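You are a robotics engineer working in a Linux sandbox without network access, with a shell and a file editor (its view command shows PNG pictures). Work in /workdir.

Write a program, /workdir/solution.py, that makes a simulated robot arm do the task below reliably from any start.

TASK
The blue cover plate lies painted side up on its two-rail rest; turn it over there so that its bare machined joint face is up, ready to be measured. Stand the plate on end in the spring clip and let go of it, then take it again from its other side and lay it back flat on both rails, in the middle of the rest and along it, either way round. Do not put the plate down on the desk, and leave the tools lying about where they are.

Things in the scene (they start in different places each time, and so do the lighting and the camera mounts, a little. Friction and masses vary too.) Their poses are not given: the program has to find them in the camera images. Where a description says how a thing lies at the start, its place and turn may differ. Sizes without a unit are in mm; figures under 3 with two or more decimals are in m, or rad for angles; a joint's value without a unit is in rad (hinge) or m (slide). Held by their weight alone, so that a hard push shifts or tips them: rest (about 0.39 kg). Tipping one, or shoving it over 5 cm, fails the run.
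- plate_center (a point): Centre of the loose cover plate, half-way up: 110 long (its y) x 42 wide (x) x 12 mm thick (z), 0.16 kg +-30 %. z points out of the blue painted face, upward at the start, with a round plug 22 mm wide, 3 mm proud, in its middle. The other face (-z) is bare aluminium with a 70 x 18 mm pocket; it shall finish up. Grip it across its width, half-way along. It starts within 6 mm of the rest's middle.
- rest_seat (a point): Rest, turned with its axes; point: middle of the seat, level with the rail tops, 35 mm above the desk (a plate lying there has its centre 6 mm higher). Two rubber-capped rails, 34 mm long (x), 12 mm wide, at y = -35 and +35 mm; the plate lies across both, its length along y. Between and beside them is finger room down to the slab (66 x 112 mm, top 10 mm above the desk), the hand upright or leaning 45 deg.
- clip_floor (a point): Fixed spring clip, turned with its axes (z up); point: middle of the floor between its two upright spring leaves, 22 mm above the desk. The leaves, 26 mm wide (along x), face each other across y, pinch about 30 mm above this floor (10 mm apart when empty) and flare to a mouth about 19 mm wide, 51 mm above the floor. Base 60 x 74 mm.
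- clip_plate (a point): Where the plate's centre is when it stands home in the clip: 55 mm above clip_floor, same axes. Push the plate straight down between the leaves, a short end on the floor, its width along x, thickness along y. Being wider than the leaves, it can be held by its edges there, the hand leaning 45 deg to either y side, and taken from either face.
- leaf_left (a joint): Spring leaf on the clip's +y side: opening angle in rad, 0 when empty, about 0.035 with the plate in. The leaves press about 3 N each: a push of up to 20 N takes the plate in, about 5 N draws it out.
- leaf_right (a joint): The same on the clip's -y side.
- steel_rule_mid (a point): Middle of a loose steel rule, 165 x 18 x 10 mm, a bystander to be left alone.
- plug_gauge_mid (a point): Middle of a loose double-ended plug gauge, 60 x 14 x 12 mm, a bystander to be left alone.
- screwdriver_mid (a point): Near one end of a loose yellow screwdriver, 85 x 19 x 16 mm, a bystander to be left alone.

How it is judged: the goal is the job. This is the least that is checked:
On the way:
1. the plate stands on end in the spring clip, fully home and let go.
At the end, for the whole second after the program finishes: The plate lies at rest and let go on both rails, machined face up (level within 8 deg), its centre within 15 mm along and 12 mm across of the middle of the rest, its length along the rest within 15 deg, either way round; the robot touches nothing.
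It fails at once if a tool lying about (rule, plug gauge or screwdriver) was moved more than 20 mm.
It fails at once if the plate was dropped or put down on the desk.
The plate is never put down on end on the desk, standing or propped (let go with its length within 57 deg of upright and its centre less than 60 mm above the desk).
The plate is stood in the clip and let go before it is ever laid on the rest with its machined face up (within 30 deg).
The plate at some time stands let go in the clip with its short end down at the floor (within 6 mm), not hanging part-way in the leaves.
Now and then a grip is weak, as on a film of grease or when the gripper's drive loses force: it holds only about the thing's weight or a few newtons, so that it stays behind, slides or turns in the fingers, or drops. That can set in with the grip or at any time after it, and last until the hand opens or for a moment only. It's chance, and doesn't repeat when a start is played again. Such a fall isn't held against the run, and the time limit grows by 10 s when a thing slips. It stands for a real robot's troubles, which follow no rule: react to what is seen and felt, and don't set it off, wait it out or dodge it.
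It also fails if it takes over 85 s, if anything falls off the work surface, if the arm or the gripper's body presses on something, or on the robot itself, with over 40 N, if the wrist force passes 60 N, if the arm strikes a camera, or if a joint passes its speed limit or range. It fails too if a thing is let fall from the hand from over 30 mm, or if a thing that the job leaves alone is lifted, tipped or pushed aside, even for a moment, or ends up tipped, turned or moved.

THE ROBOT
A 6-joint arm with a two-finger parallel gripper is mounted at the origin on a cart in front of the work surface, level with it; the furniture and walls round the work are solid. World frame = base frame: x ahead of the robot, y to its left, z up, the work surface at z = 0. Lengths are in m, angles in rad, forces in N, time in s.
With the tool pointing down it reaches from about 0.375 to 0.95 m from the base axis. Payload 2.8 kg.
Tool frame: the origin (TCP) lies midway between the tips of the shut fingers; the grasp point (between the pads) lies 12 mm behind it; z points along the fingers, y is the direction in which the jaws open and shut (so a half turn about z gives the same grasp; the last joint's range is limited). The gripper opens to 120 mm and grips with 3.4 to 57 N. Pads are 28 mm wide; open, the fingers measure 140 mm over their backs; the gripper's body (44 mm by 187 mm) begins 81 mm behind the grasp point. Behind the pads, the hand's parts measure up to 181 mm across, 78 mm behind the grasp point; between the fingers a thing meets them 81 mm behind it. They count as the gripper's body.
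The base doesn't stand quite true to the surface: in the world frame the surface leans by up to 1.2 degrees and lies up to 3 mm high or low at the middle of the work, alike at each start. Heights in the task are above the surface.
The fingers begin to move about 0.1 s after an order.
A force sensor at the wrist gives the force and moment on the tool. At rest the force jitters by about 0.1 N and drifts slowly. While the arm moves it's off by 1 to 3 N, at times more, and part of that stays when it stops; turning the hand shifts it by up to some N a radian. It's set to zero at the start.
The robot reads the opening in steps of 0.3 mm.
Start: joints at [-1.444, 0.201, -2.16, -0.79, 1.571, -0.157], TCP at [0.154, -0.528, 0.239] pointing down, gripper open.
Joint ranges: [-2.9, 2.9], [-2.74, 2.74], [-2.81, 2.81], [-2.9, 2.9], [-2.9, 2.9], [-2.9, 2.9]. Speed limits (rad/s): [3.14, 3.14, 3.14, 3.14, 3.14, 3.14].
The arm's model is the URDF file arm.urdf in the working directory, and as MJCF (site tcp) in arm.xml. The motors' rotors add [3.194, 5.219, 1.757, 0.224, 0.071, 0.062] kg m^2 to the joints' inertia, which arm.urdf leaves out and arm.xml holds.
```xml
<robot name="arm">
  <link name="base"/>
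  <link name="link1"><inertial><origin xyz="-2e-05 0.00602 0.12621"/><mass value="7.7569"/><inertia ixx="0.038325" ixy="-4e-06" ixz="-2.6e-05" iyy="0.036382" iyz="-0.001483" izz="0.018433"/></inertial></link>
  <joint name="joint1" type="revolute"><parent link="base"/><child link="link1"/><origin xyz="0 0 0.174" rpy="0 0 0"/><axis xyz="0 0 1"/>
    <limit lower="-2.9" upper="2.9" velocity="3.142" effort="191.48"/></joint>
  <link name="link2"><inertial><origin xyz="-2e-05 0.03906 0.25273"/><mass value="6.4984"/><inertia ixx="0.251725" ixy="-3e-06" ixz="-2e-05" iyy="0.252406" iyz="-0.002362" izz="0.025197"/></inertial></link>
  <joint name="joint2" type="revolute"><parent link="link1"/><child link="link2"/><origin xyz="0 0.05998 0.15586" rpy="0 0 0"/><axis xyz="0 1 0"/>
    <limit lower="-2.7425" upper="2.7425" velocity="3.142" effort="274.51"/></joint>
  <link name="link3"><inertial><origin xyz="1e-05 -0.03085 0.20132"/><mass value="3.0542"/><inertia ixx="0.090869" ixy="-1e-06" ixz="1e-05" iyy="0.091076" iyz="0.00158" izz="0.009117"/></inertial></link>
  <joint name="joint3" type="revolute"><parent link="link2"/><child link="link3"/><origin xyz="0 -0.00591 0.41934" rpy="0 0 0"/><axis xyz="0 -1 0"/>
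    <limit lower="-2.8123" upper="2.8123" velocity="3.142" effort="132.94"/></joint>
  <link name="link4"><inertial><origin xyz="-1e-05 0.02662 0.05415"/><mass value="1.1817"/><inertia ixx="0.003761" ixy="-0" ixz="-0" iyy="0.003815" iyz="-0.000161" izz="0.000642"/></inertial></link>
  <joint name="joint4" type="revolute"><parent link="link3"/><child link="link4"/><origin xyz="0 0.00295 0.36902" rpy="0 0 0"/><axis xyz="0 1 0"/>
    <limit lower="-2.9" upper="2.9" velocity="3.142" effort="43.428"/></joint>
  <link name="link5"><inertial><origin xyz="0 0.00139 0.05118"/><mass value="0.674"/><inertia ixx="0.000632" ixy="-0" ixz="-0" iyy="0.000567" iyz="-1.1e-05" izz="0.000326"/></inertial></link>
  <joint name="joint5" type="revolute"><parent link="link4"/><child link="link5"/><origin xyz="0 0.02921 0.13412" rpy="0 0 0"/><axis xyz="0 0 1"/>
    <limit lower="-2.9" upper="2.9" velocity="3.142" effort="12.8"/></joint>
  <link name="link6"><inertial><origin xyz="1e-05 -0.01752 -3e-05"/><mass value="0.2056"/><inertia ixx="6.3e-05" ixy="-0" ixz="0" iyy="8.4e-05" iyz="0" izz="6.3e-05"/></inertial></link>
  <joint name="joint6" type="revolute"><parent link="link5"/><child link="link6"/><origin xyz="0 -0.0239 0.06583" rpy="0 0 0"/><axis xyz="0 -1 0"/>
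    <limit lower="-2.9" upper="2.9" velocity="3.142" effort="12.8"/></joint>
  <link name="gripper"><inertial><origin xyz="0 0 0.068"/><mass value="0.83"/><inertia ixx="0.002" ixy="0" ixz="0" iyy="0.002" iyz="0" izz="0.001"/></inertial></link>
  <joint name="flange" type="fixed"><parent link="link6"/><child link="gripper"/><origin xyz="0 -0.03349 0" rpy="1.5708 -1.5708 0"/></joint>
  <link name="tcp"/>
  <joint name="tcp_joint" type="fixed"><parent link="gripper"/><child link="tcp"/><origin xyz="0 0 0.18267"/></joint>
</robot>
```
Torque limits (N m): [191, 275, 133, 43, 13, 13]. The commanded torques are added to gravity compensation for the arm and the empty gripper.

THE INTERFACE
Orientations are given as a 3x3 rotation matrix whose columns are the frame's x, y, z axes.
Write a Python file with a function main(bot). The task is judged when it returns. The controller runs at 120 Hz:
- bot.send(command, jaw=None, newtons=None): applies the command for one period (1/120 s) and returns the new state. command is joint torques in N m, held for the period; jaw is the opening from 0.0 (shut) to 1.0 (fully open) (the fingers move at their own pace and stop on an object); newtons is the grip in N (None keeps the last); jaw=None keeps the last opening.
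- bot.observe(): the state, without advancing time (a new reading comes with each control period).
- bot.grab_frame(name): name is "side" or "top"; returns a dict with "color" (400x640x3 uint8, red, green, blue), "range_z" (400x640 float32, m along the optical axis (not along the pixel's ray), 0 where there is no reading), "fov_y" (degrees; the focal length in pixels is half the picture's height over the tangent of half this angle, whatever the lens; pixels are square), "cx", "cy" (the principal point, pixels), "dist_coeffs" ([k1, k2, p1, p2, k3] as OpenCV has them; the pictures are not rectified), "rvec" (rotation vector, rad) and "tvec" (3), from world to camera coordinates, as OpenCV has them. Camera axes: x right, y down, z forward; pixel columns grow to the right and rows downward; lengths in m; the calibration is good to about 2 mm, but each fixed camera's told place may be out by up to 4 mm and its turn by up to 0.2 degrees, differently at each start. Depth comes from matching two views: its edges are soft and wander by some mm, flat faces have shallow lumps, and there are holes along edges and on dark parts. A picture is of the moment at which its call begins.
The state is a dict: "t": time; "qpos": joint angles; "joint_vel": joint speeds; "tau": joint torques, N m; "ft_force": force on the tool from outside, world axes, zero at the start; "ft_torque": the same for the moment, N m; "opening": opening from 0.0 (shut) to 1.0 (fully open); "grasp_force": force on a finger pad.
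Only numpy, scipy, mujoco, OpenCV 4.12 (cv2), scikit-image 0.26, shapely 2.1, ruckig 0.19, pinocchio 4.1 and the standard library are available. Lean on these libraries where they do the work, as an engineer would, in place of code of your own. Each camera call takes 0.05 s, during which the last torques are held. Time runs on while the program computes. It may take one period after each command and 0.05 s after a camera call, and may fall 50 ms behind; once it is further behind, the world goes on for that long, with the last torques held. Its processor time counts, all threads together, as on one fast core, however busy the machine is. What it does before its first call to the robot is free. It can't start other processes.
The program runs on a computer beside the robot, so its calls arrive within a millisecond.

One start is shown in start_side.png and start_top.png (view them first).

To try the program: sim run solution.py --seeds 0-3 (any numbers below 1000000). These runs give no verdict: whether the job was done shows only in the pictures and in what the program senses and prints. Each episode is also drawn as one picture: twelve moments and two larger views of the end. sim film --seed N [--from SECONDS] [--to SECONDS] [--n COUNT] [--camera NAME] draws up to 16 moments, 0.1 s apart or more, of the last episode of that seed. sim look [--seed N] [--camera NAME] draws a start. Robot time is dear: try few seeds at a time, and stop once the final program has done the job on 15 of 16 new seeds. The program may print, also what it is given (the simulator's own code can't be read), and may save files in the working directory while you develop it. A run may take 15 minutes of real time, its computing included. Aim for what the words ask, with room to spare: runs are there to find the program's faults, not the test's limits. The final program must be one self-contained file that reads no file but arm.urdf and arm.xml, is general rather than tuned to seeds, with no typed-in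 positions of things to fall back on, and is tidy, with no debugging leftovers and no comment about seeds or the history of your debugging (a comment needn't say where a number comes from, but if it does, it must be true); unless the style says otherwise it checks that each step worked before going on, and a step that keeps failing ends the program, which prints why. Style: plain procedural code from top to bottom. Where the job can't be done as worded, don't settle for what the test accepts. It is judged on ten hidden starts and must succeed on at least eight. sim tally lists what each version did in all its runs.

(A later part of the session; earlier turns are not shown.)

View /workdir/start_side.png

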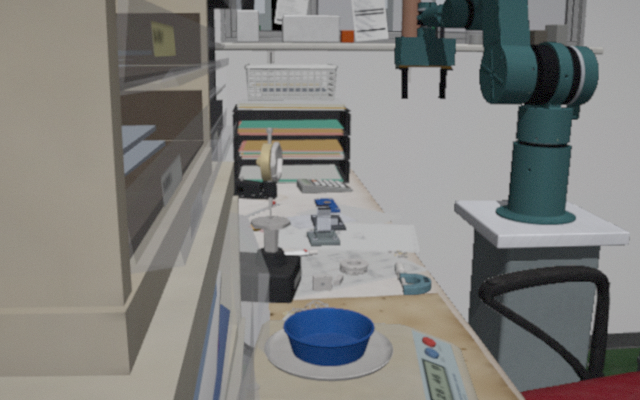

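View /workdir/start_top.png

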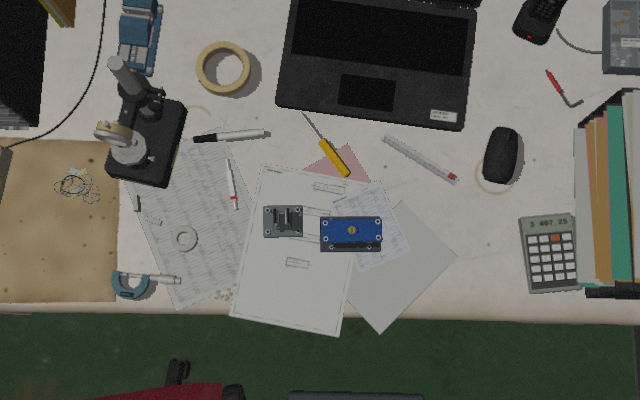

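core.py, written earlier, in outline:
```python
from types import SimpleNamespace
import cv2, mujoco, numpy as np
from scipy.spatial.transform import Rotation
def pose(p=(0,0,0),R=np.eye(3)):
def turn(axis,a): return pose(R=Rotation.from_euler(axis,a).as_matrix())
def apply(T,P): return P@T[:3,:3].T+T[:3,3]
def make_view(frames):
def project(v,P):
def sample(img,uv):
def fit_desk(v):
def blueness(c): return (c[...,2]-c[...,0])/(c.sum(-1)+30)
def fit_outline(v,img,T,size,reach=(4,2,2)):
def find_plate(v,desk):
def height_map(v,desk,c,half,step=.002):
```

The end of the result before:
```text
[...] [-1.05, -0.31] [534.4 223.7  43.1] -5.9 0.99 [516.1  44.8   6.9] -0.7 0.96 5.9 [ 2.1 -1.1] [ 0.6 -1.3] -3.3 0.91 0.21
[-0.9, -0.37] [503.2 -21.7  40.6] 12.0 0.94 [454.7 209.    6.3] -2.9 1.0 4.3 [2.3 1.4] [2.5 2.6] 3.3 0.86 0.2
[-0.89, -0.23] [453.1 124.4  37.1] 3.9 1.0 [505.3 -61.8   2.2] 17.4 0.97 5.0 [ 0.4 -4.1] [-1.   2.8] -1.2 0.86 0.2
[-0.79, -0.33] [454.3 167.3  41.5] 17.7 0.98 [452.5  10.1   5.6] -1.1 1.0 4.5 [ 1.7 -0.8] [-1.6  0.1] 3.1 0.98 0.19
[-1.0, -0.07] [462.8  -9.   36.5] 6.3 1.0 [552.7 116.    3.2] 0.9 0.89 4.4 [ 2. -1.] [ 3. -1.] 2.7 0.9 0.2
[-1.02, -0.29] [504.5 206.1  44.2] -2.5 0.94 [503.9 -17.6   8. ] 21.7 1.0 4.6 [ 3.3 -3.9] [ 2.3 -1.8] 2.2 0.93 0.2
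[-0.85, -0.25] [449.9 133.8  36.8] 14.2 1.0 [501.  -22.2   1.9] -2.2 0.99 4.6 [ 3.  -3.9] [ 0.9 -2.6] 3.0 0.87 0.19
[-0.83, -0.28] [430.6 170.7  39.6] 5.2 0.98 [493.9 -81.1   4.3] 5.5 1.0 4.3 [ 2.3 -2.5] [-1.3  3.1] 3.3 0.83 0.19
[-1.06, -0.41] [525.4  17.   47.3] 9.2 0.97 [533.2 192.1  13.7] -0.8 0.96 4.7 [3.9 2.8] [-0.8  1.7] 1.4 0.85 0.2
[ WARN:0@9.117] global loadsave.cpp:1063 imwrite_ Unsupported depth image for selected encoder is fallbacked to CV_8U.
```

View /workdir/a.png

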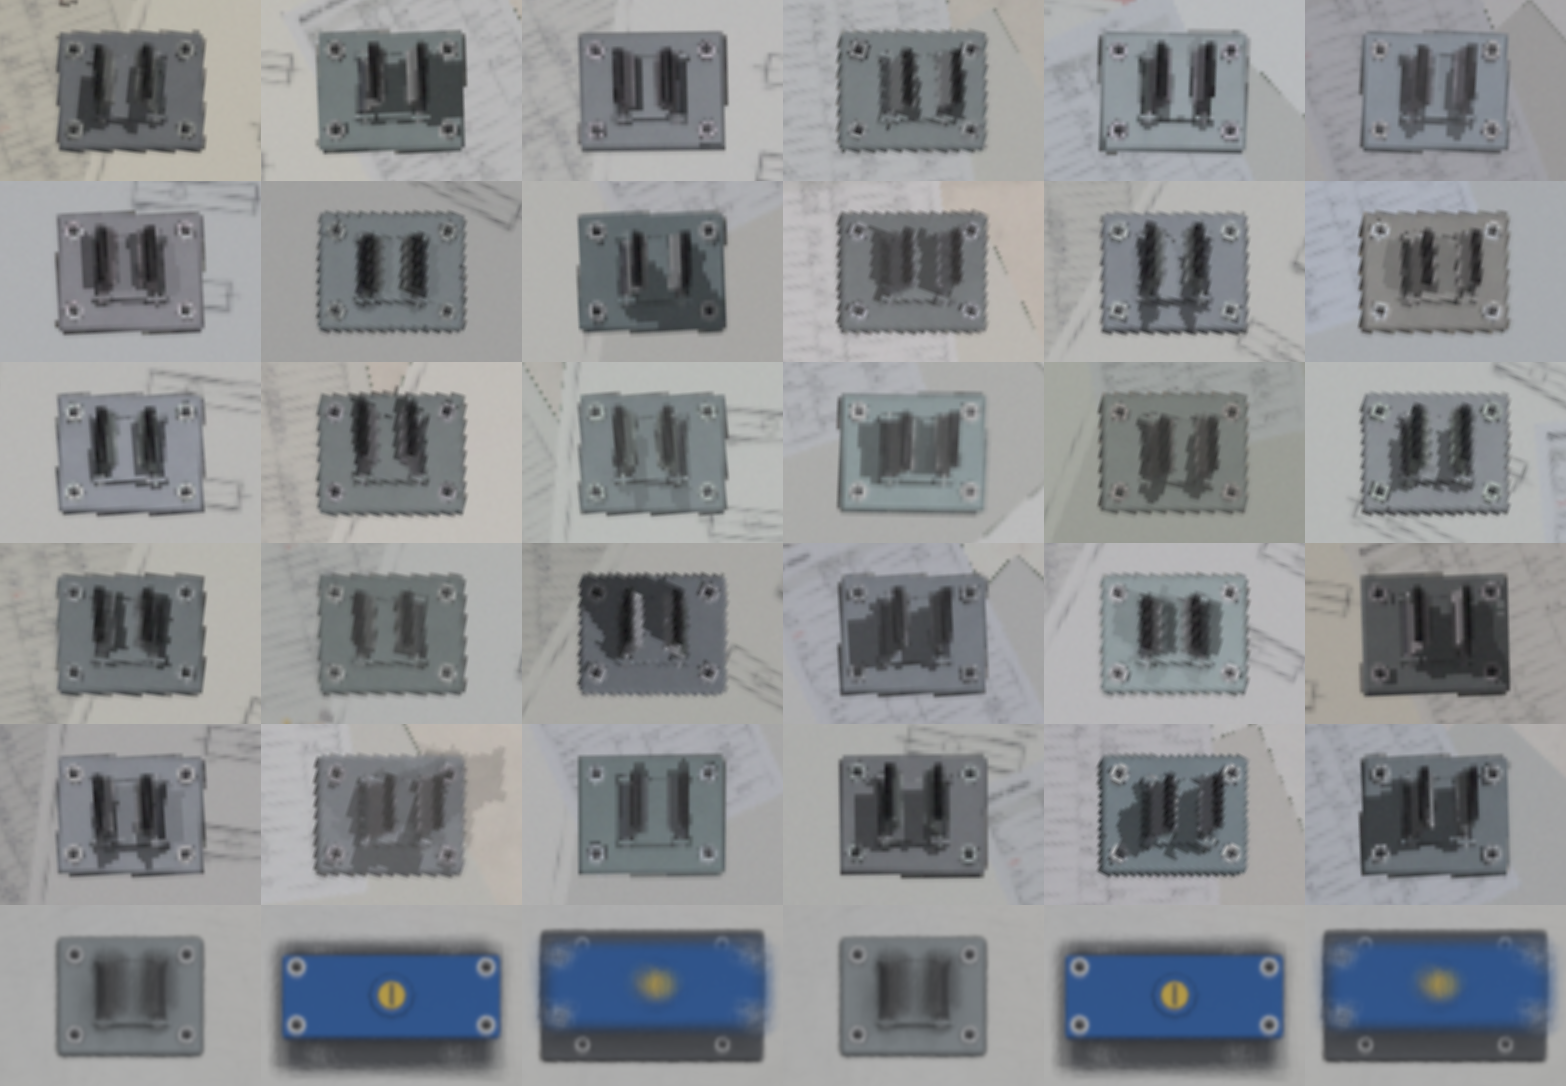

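```bash
cd /workdir; cat > e1_main.py <<'E'
import pickle,time
M=mujoco.MjModel.from_xml_path('arm.xml');M.opt.gravity[:]=0;D=mujoco.MjData(M)
def fk(q):
    D.qpos[:]=q;mujoco.mj_kinematics(M,D);mujoco.mj_comPos(M,D);J=np.zeros((6,6));mujoco.mj_jacSite(M,D,J[:3],J[3:],0)
    return pose(D.site_xpos[0],D.site_xmat[0].reshape(3,3)),J
def rotvec(R): return cv2.Rodrigues(R)[0][:,0] if np.trace(R)<2.999 else np.array([R[2,1]-R[1,2],R[0,2]-R[2,0],R[1,0]-R[0,1]])/2
def ik(T,q,n=2):
    for i in range(n):
        A,J=fk(q);dq=np.linalg.solve(J,np.r_[T[:3,3]-A[:3,3],rotvec(T[:3,:3]@A[:3,:3].T)]);q=q+dq*min(1,.3/(abs(dq).max()+1e-12))
    return q
W=np.array([25,25,25,30,35,35.])
LOG=[];FR={}
def step(a,qd,jaw=None,n=None):
    v=(qd-a.q)/DT;acc=(v-a.v)/DT;s=a.s
    e=a.q-s['qpos'];ed=(a.v+v)/2-s['joint_vel']
    a.I+=a.ki*W**2*e*DT
    D.qpos[:]=s['qpos'];D.qvel[:]=v;D.qacc[:]=acc+W**2*e+1.6*W*ed+a.I;mujoco.mj_inverse(M,D)
    tau=D.qfrc_inverse.copy();a.s=a.bot.send(tau,jaw,n);s=a.s
    LOG.append(np.r_[s['t'],qd,s['qpos'],s['joint_vel'],tau,s['ft_force'],s['ft_torque'],s['opening'],s['grasp_force'],s['tau'],v,acc])
    a.q=qd;a.v=v
def wait(a,t,jaw=None,n=None):
    for i in range(int(t/DT)):step(a,a.q,jaw,n)
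def move(a,T,t):
    A=fk(a.q)[0];r=rotvec(T[:3,:3]@A[:3,:3].T);n=int(t/DT)
    for i in range(1,n+1):
        s=i/n;s=s**3*(10-15*s+6*s*s)
        step(a,ik(pose(A[:3,3]+s*(T[:3,3]-A[:3,3]),cv2.Rodrigues(r*s)[0]@A[:3,:3]),a.q))
def snap(a,name):
    wait(a,.3);FR[name]=([a.bot.grab_frame('top'),a.bot.grab_frame('side')],fk(a.s['qpos'])[0],a.s['t']);a.s=a.bot.observe();wait(a,.1);print(name,round(a.s['t'],2),a.s['ft_force'].round(2),round(a.s['opening']*120,1),round(a.s['grasp_force'],1),a.q.round(2),((fk(a.s['qpos'])[0]-fk(a.q)[0])[:3,3]*1e3).round(2))
DOWN=pose(R=np.array([[0,1,0],[1,0,0],[0,0,-1.]]))
def hand(l): return turn('x',np.radians(l))@DOWN@pose((0,0,.012))
up=lambda h:pose((0,0,h))
def main(bot):
    s=bot.observe();a=SimpleNamespace(bot=bot,s=s,q=s['qpos'].copy(),v=np.zeros(6),I=np.zeros(6),ki=5)
    wait(a,.2)
    v=make_view([bot.grab_frame('top') for i in range(3)]);desk=fit_desk(v);P,_=find_plate(v,desk);C=find_clip(v,desk,P[:2,3])[0]@up(.071)
    FR['geo']=(desk,P,C)
    a.s=bot.observe();print(a.s['t'],a.s['qpos']-a.q);a.q=a.s['qpos'].copy()
    A=fk(a.q)[0];move(a,pose((.33,-.24,.25),(turn('z',-.1)@DOWN)[:3,:3]),1.5)
    move(a,P@up(.06)@hand(0),1.5);wait(a,.5,0.,20);wait(a,1)
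    f0=a.s['ft_force'];T=fk(a.q)[0]
    for i in range(1000):
        T=up(-.02*DT*min(1,i/20))@T;step(a,ik(T,a.q))
        if a.s['ft_force'][2]-f0[2]>4:break
    z=(inv(P)@fk(a.s['qpos'])[0])[2,3]-.009;print('touch',z,desk[2,3]+.5*.0168)
    P=P@up(z);C=C@up(z)
    move(a,P@up(.06)@hand(0),.6);wait(a,.1,.6)
    move(a,P@up(.06)@hand(45),1.);snap(a,'pre')
    move(a,P@hand(45),1);snap(a,'at');wait(a,1,0.,50);snap(a,'grip')
    move(a,P@up(.03)@hand(45),.8);snap(a,'lift')
    move(a,P@up(.11)@hand(45),.8);snap(a,'lift2')
    move(a,C@up(.07)@hand(-45),2);snap(a,'hover')
    a.ki=0;f0=a.s['ft_force'];T=fk(a.q)[0]
    for i in range(1000):
        T=up(-.025*DT*min(1,i/20))@T;step(a,ik(T,a.q))
        if a.s['ft_force'][2]-f0[2]>20:break
    print('home',(inv(C@hand(-45))@fk(a.s['qpos'])[0])[:3,3]);snap(a,'home')
    if (inv(C@hand(-45))@fk(a.s['qpos'])[0])[2,3]>-1:
      wait(a,.8,.6);a.ki=5;snap(a,'open')
      move(a,C@up(.03)@hand(-45)@up(-.06),1);snap(a,'back')
      move(a,C@up(.1)@hand(0),1);move(a,C@up(.03)@hand(45)@up(-.06),1);snap(a,'other');move(a,C@hand(45),1);wait(a,1,0.,50);snap(a,'grip2')
      move(a,C@up(.07)@hand(45),1.5);snap(a,'out')
      move(a,P@up(.11)@hand(-45),2);snap(a,'over');move(a,P@up(.01)@hand(-45),1);snap(a,'low')
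      f0=a.s['ft_force'];T=fk(a.q)[0]
      for i in range(1000):
        T=up(-.015*DT*min(1,i/20))@T;step(a,ik(T,a.q))
        if a.s['ft_force'][2]-f0[2]>5:break
      print('laid',(inv(P@hand(-45))@fk(a.s['qpos'])[0])[:3,3])
      wait(a,.8,.6);move(a,P@up(.1)@hand(-45)@up(-.05),1);snap(a,'end')
    pickle.dump((np.array(LOG),FR),open('data/e1.pkl','wb'))
E
cat core.py e1_main.py > e1.py; sim run e1.py --seeds 0; ls pics
```

```text
seed 0: ran (38.98 s, 0.07 s of it while the program computed)
  peaks (forces smoothed over 0.04 s; joint_speed as a share of its limit): {'wrist_N': 18.87, 'joint_speed': 0.86}
  printed:
    0.35 [-5.31753032e-06  1.72277048e-04 -2.46269112e-04  1.60586131e-04
     -1.15026884e-05  2.65814934e-05]
    touch 9.756446687925885e-07 -0.00016412109875126382
    pre 9.09 [-0.89 -1.19 -0.76] 72.1 0.0 [-0.25  0.64 -2.44 -1.33  2.35 -1.85] [0.18 0.11 0.28]
    at 10.59 [-0.57 -1.14 -0.63] 72.1 0.0 [-0.25  0.86 -2.4  -1.51  2.35 -1.84] [0.09 0.23 0.24]
    grip 12.09 [-2.36 -0.18  1.74] 41.6 50.0 [-0.25  0.86 -2.4  -1.51  2.35 -1.84] [0.19 0.31 0.12]
    lift 13.39 [-0.47 -1.24 -2.31] 41.6 50.0 [-0.25  0.75 -2.42 -1.42  2.35 -1.85] [0.01 0.24 0.01]
    lift2 14.69 [-0.63 -1.18 -2.37] 41.6 50.0 [-0.25  0.46 -2.44 -1.15  2.35 -1.85] [-0.91  0.35 -0.13]
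    hover 17.19 [-0.41 -1.29 -1.09] 41.6 50.0 [ 0.11  0.72 -2.4  -1.73  0.8  -1.79] [-0.03 -0.08  0.09]
    home [-0.00131043 -0.00019924  0.00130323]
    home 20.78 [-4.63  4.49 15.84] 41.6 50.0 [ 0.11  0.98 -2.34 -1.92  0.8  -1.79] [ 1.56 -1.54  5.14]
    open 22.08 [-0.21 -1.59  0.72] 72.1 0.0 [ 0.11  0.98 -2.34 -1.92  0.8  -1.79] [ 0.66 -0.8   2.25]
    back 23.58 [-0.37 -1.31  0.15] 72.1 0.0 [ 0.2   0.66 -2.41 -1.58  0.79 -1.66] [-0.13  0.04 -0.06]
    other 26.08 [-0.6  -1.18 -0.48] 72.1 0.0 [-0.51  0.47 -1.96 -0.26  2.11 -2.52] [-0.07  0.15  0.16]
    grip2 28.58 [-0.45 -1.2  -0.52] 41.6 50.0 [-0.45  0.6  -2.07 -0.53  2.14 -2.47] [-0.   -0.02 -0.13]
    out 30.58 [-0.37 -1.27 -2.44] 41.6 50.0 [-0.45  0.44 -2.05 -0.34  2.14 -2.47] [0.23 0.26 0.21]
    over 33.08 [-0.58 -1.46 -1.  ] 41.6 50.0 [ 0.38  0.47 -2.13 -0.65  0.87 -0.99] [ 0.07 -0.    0.14]
    low 34.58 [-0.69 -1.51 -1.18] 41.6 50.0 [ 0.38  0.73 -2.13 -0.91  0.87 -0.99] [0.53 0.32 0.22]
    laid [-0.0006025  -0.00011492 -0.00051596]
    end 37.6 [-0.7  -1.37  0.15] 72.1 0.0 [ 0.43  0.43 -2.04 -0.48  0.89 -0.93] [-0.08 -0.07  0.22]
seed 0 drawn, picture: /workdir/pics/film_33_0.png
1 run
film_33_0.png
look_1.png
look_2.png
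look_3.png
```

View /workdir/pics/film_33_0.png

```bash
cd /workdir; cat > t2.py <<'E'
from core import *
import pickle
L,FR=pickle.load(open('data/e1.pkl','rb'))
ims=[]
for k in ['pre','grip','lift','lift2','hover','home','back','other','out','over','low','end']:
    fr,T,t=FR[k];r=[]
    for f in fr:
        v=make_view([f]);u=project(v,T[:3,3]).astype(int);im=cv2.getRectSubPix(f['color'],(120,120),(float(u[0]),float(u[1])))
        r.append(cv2.resize(im[...,::-1],None,fx=2.6,fy=2.6,interpolation=cv2.INTER_CUBIC))
    im=np.hstack(r);cv2.putText(im,k,(5,20),0,.7,(0,0,255),2);ims.append(im)
cv2.imwrite('a.png',np.vstack([np.hstack(ims[i:i+3]) for i in range(0,12,3)]))
E
python t2.py; python -c "import matplotlib"
```

View /workdir/a.png

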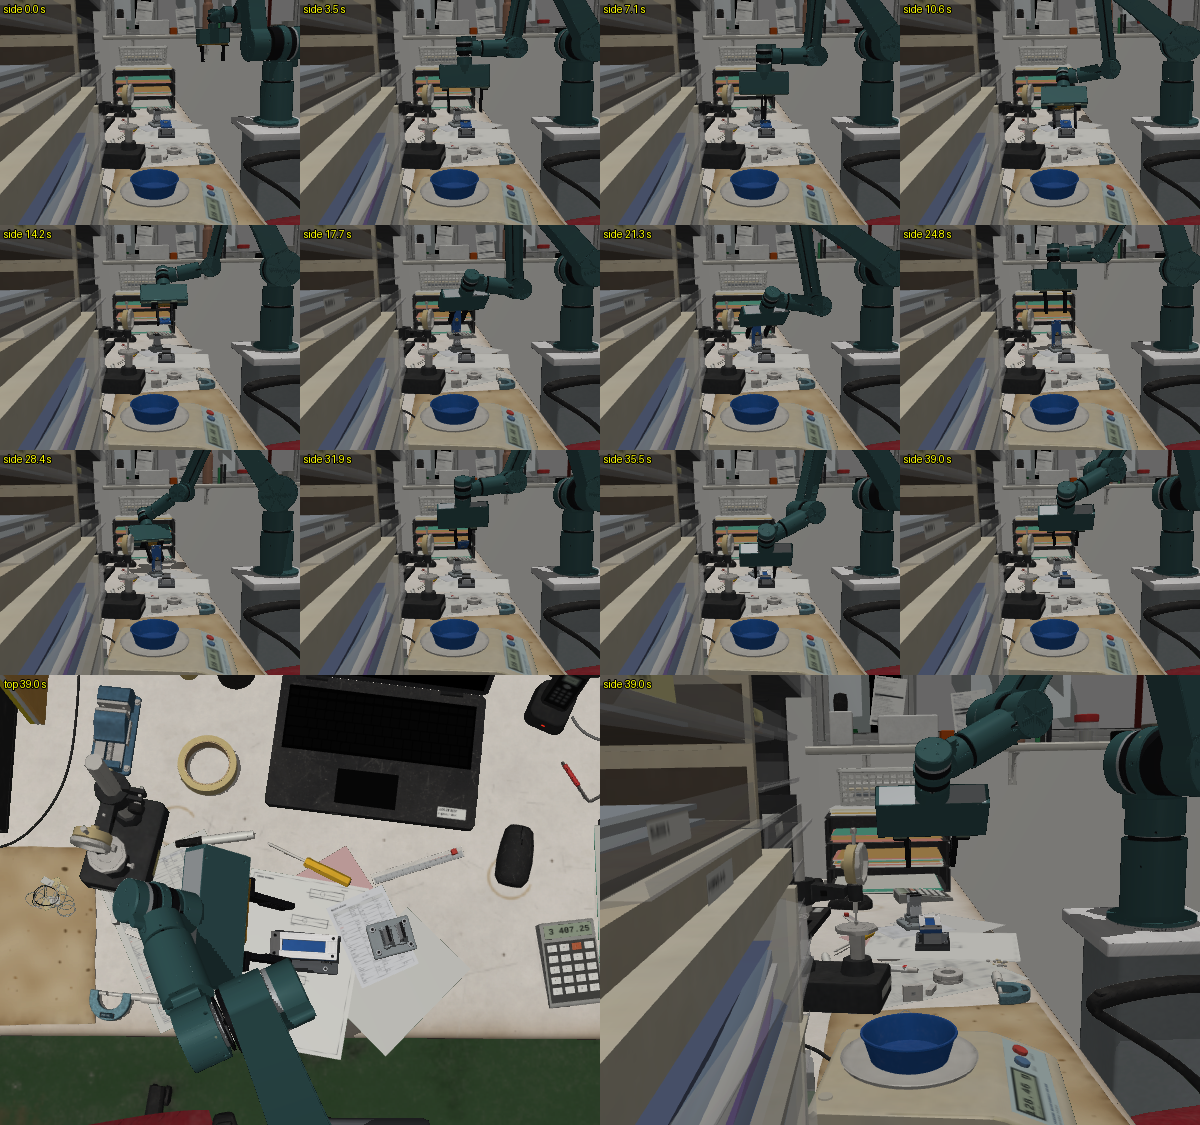

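```text
Traceback (most recent call last):
  File "<string>", line 1, in <module>
    import matplotlib
ModuleNotFoundError: No module named 'matplotlib'
```

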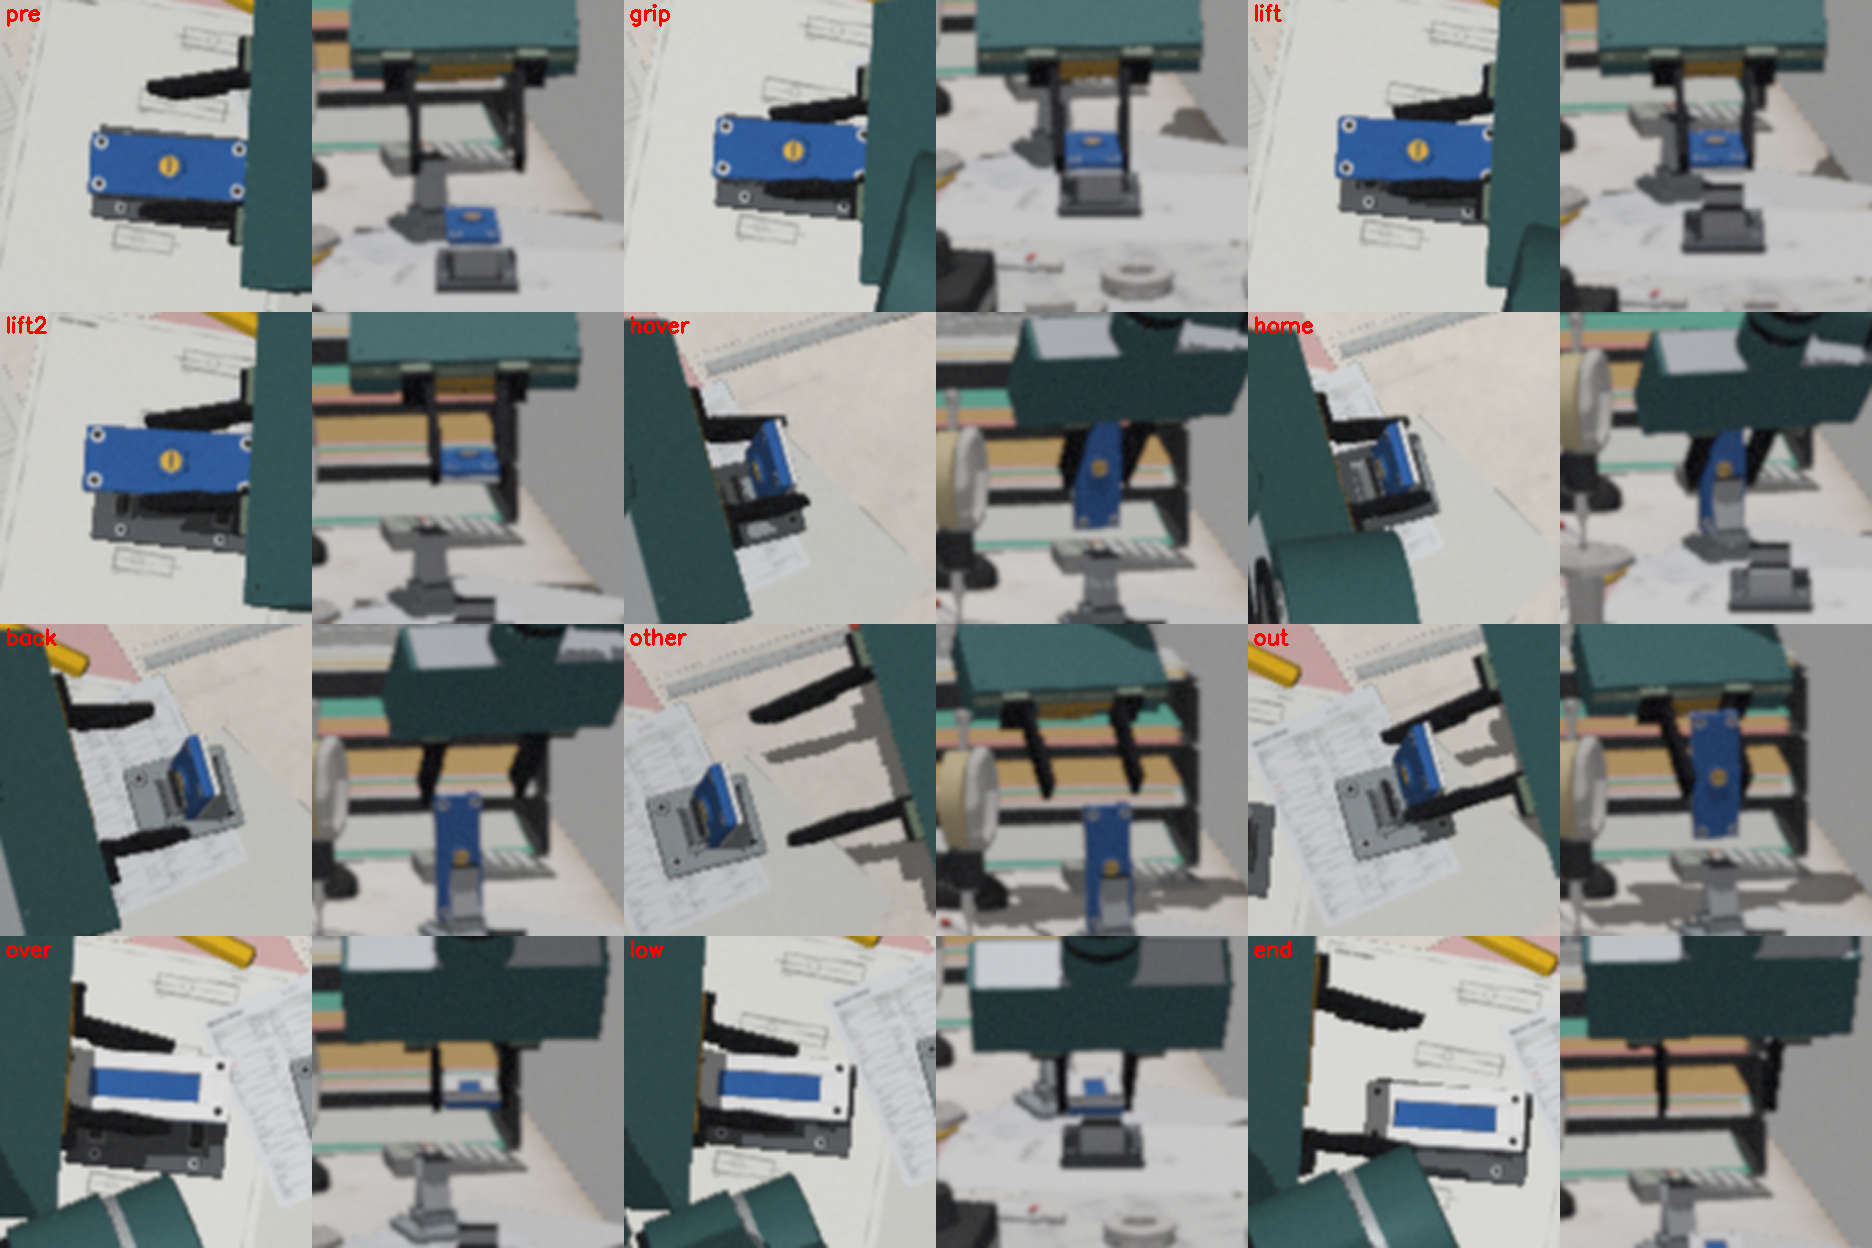

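```bash
cd /workdir; cat > pl.py <<'E'
import numpy as np,cv2
def plot(t,rows,fn,W=1700,H=220):
    out=[];col=[(0,0,255),(0,160,0),(255,0,0),(0,160,200),(200,0,200),(0,0,0)]
    for name,Y in rows:
        Y=Y.reshape(len(t),-1);im=np.full((H,W,3),255,np.uint8);lo,hi=Y.min(),Y.max()+1e-9
        X=(t-t[0])/(t[-1]-t[0])*(W-1)
        for s in range(int(t[0])+1,int(t[-1])+1):
            x=int((s-t[0])/(t[-1]-t[0])*(W-1));cv2.line(im,(x,0),(x,H),(225,225,225));cv2.putText(im,str(s),(x,H-3),0,.35,(0,0,0))
        y0=int((hi)/(hi-lo)*(H-1));cv2.line(im,(0,y0),(W,y0),(180,180,180))
        for k in range(Y.shape[1]): cv2.polylines(im,[np.c_[X,(hi-Y[:,k])/(hi-lo)*(H-1)].astype(np.int32)],False,col[k])
        cv2.putText(im,f"{name} [{lo:.3g},{hi:.3g}]",(5,15),0,.55,(0,0,0));im[-1]=0;out.append(im)
    cv2.imwrite(fn,np.vstack(out))
E
cat > t3.py <<'E'
from pl import *
from core import *
import pickle
L,FR=pickle.load(open('data/e1.pkl','rb'));t=L[:,0]
plot(t,[('err',L[:,1:7]-L[:,7:13]),('vel',L[:,13:19]),('tau',L[:,19:25]),('F',L[:,25:28]),('T',L[:,28:31]),('open',L[:,31]*120),('gf',L[:,32])],'b.png')
import mujoco
M=mujoco.MjModel.from_xml_path('arm.xml');M.opt.gravity[:]=0;D=mujoco.MjData(M);R=[]
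for r in L:
    D.qpos[:]=r[7:13];D.qvel[:]=r[39:45];D.qacc[:]=r[45:51];mujoco.mj_inverse(M,D);R.append(r[19:25]-D.qfrc_inverse)
R=np.array(R)
for j in range(6):
    v=L[:,39+j];k=(abs(v)>.04)&((t<5)|(t>22)&(t<27.5)|(t>7.5)&(t<11));A=np.c_[np.sign(v),v,np.ones(len(v))][k];w=np.linalg.lstsq(A,R[k,j],rcond=None)[0];print(j,w.round(3),(A@w-R[k,j]).std().round(3))
ims=[]
for k in ['back','out','end','lift2']:
    fr,T,t=FR[k];r=[]
    for f in fr:
        v=make_view([f]);u=project(v,T[:3,3] if k in('out','lift2') else FR['geo'][2 if k=='back' else 1][:3,3]).astype(int);im=cv2.getRectSubPix(f['color'],(75,75),(float(u[0]),float(u[1]))).astype(float)
        b=(im[...,2]-im[...,:2].max(-1))/(im.sum(-1)+30)
        r+=[cv2.resize(x,None,fx=5,fy=5,interpolation=0) for x in(im[...,::-1],np.dstack([b*1000]*3))]
    ims.append(np.hstack(r))
cv2.imwrite('a.png',np.clip(np.vstack(ims),0,255).astype(np.uint8))
E
python t3.py
```

View /workdir/b.png

View /workdir/a.png

```text
0 [1.032e+01 4.668e+00 2.000e-03] 0.969
1 [ 1.7883e+01  8.2930e+00 -4.0000e-03] 2.264
2 [ 7.433  4.438 -0.178] 1.618
3 [2.428e+00 1.617e+00 2.000e-03] 1.062
4 [0.438 0.449 0.438] 0.231
5 [ 0.731  0.471 -0.003] 0.16
```

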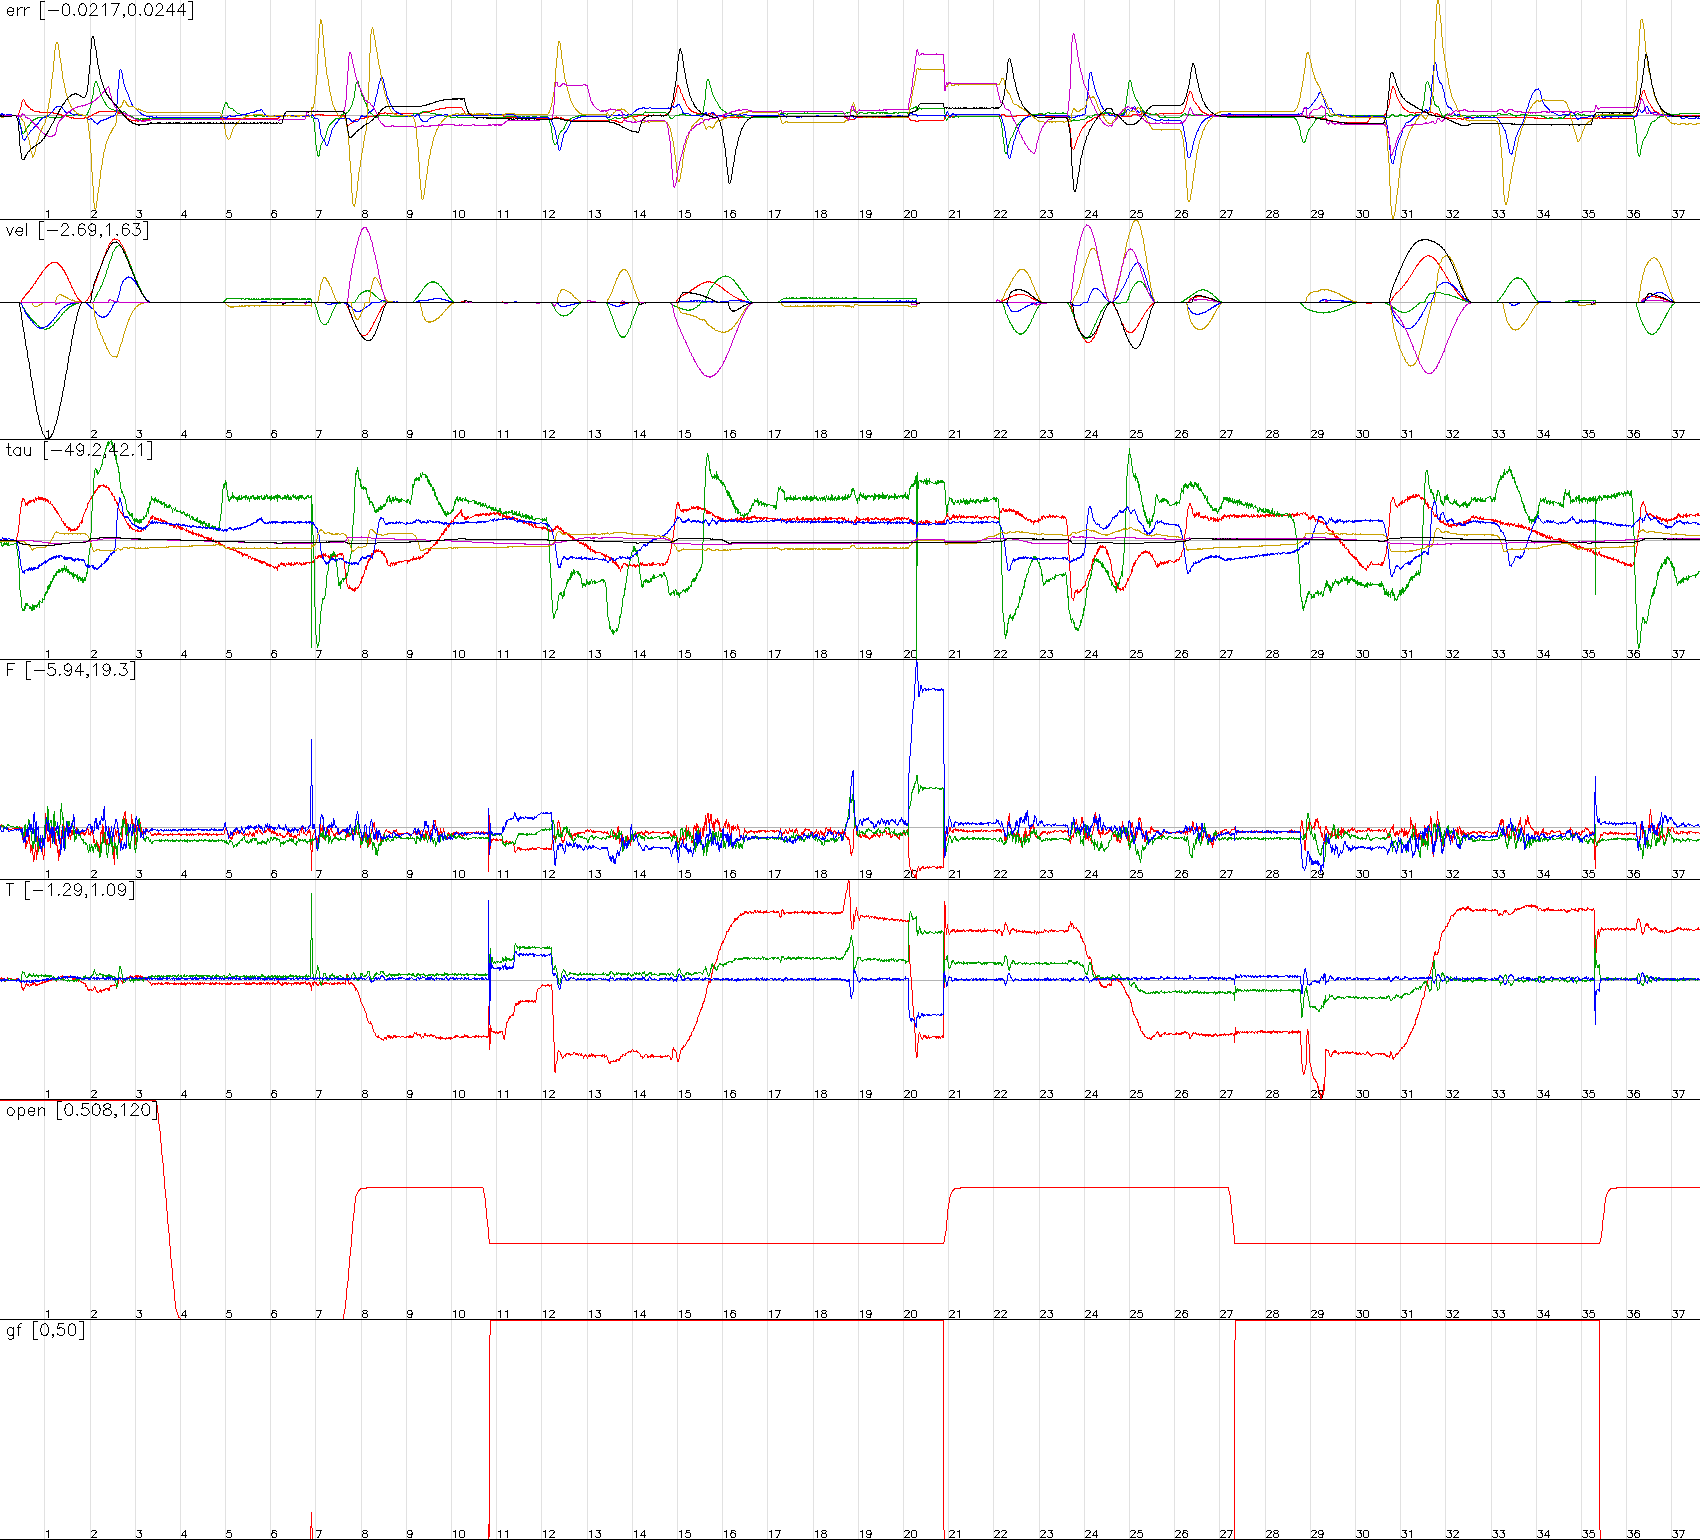

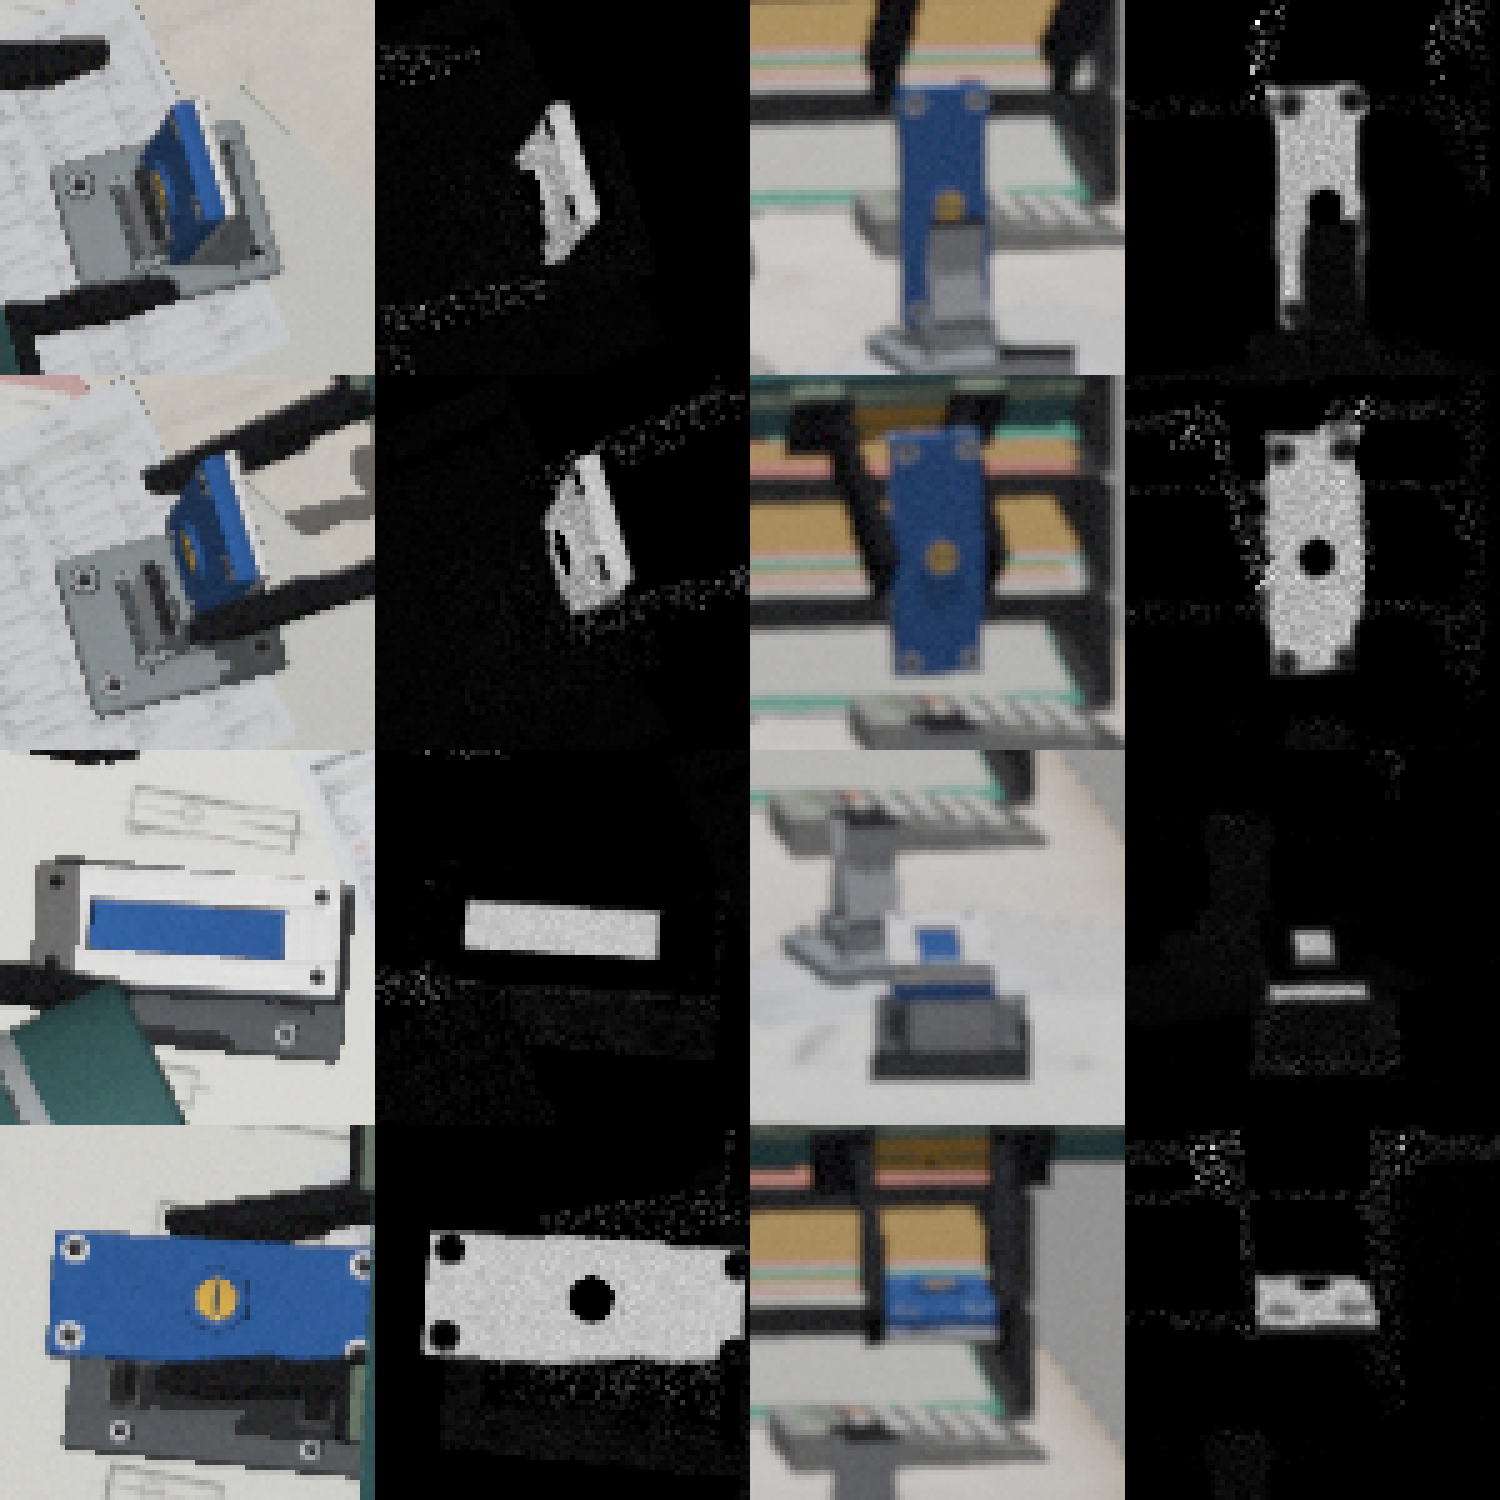

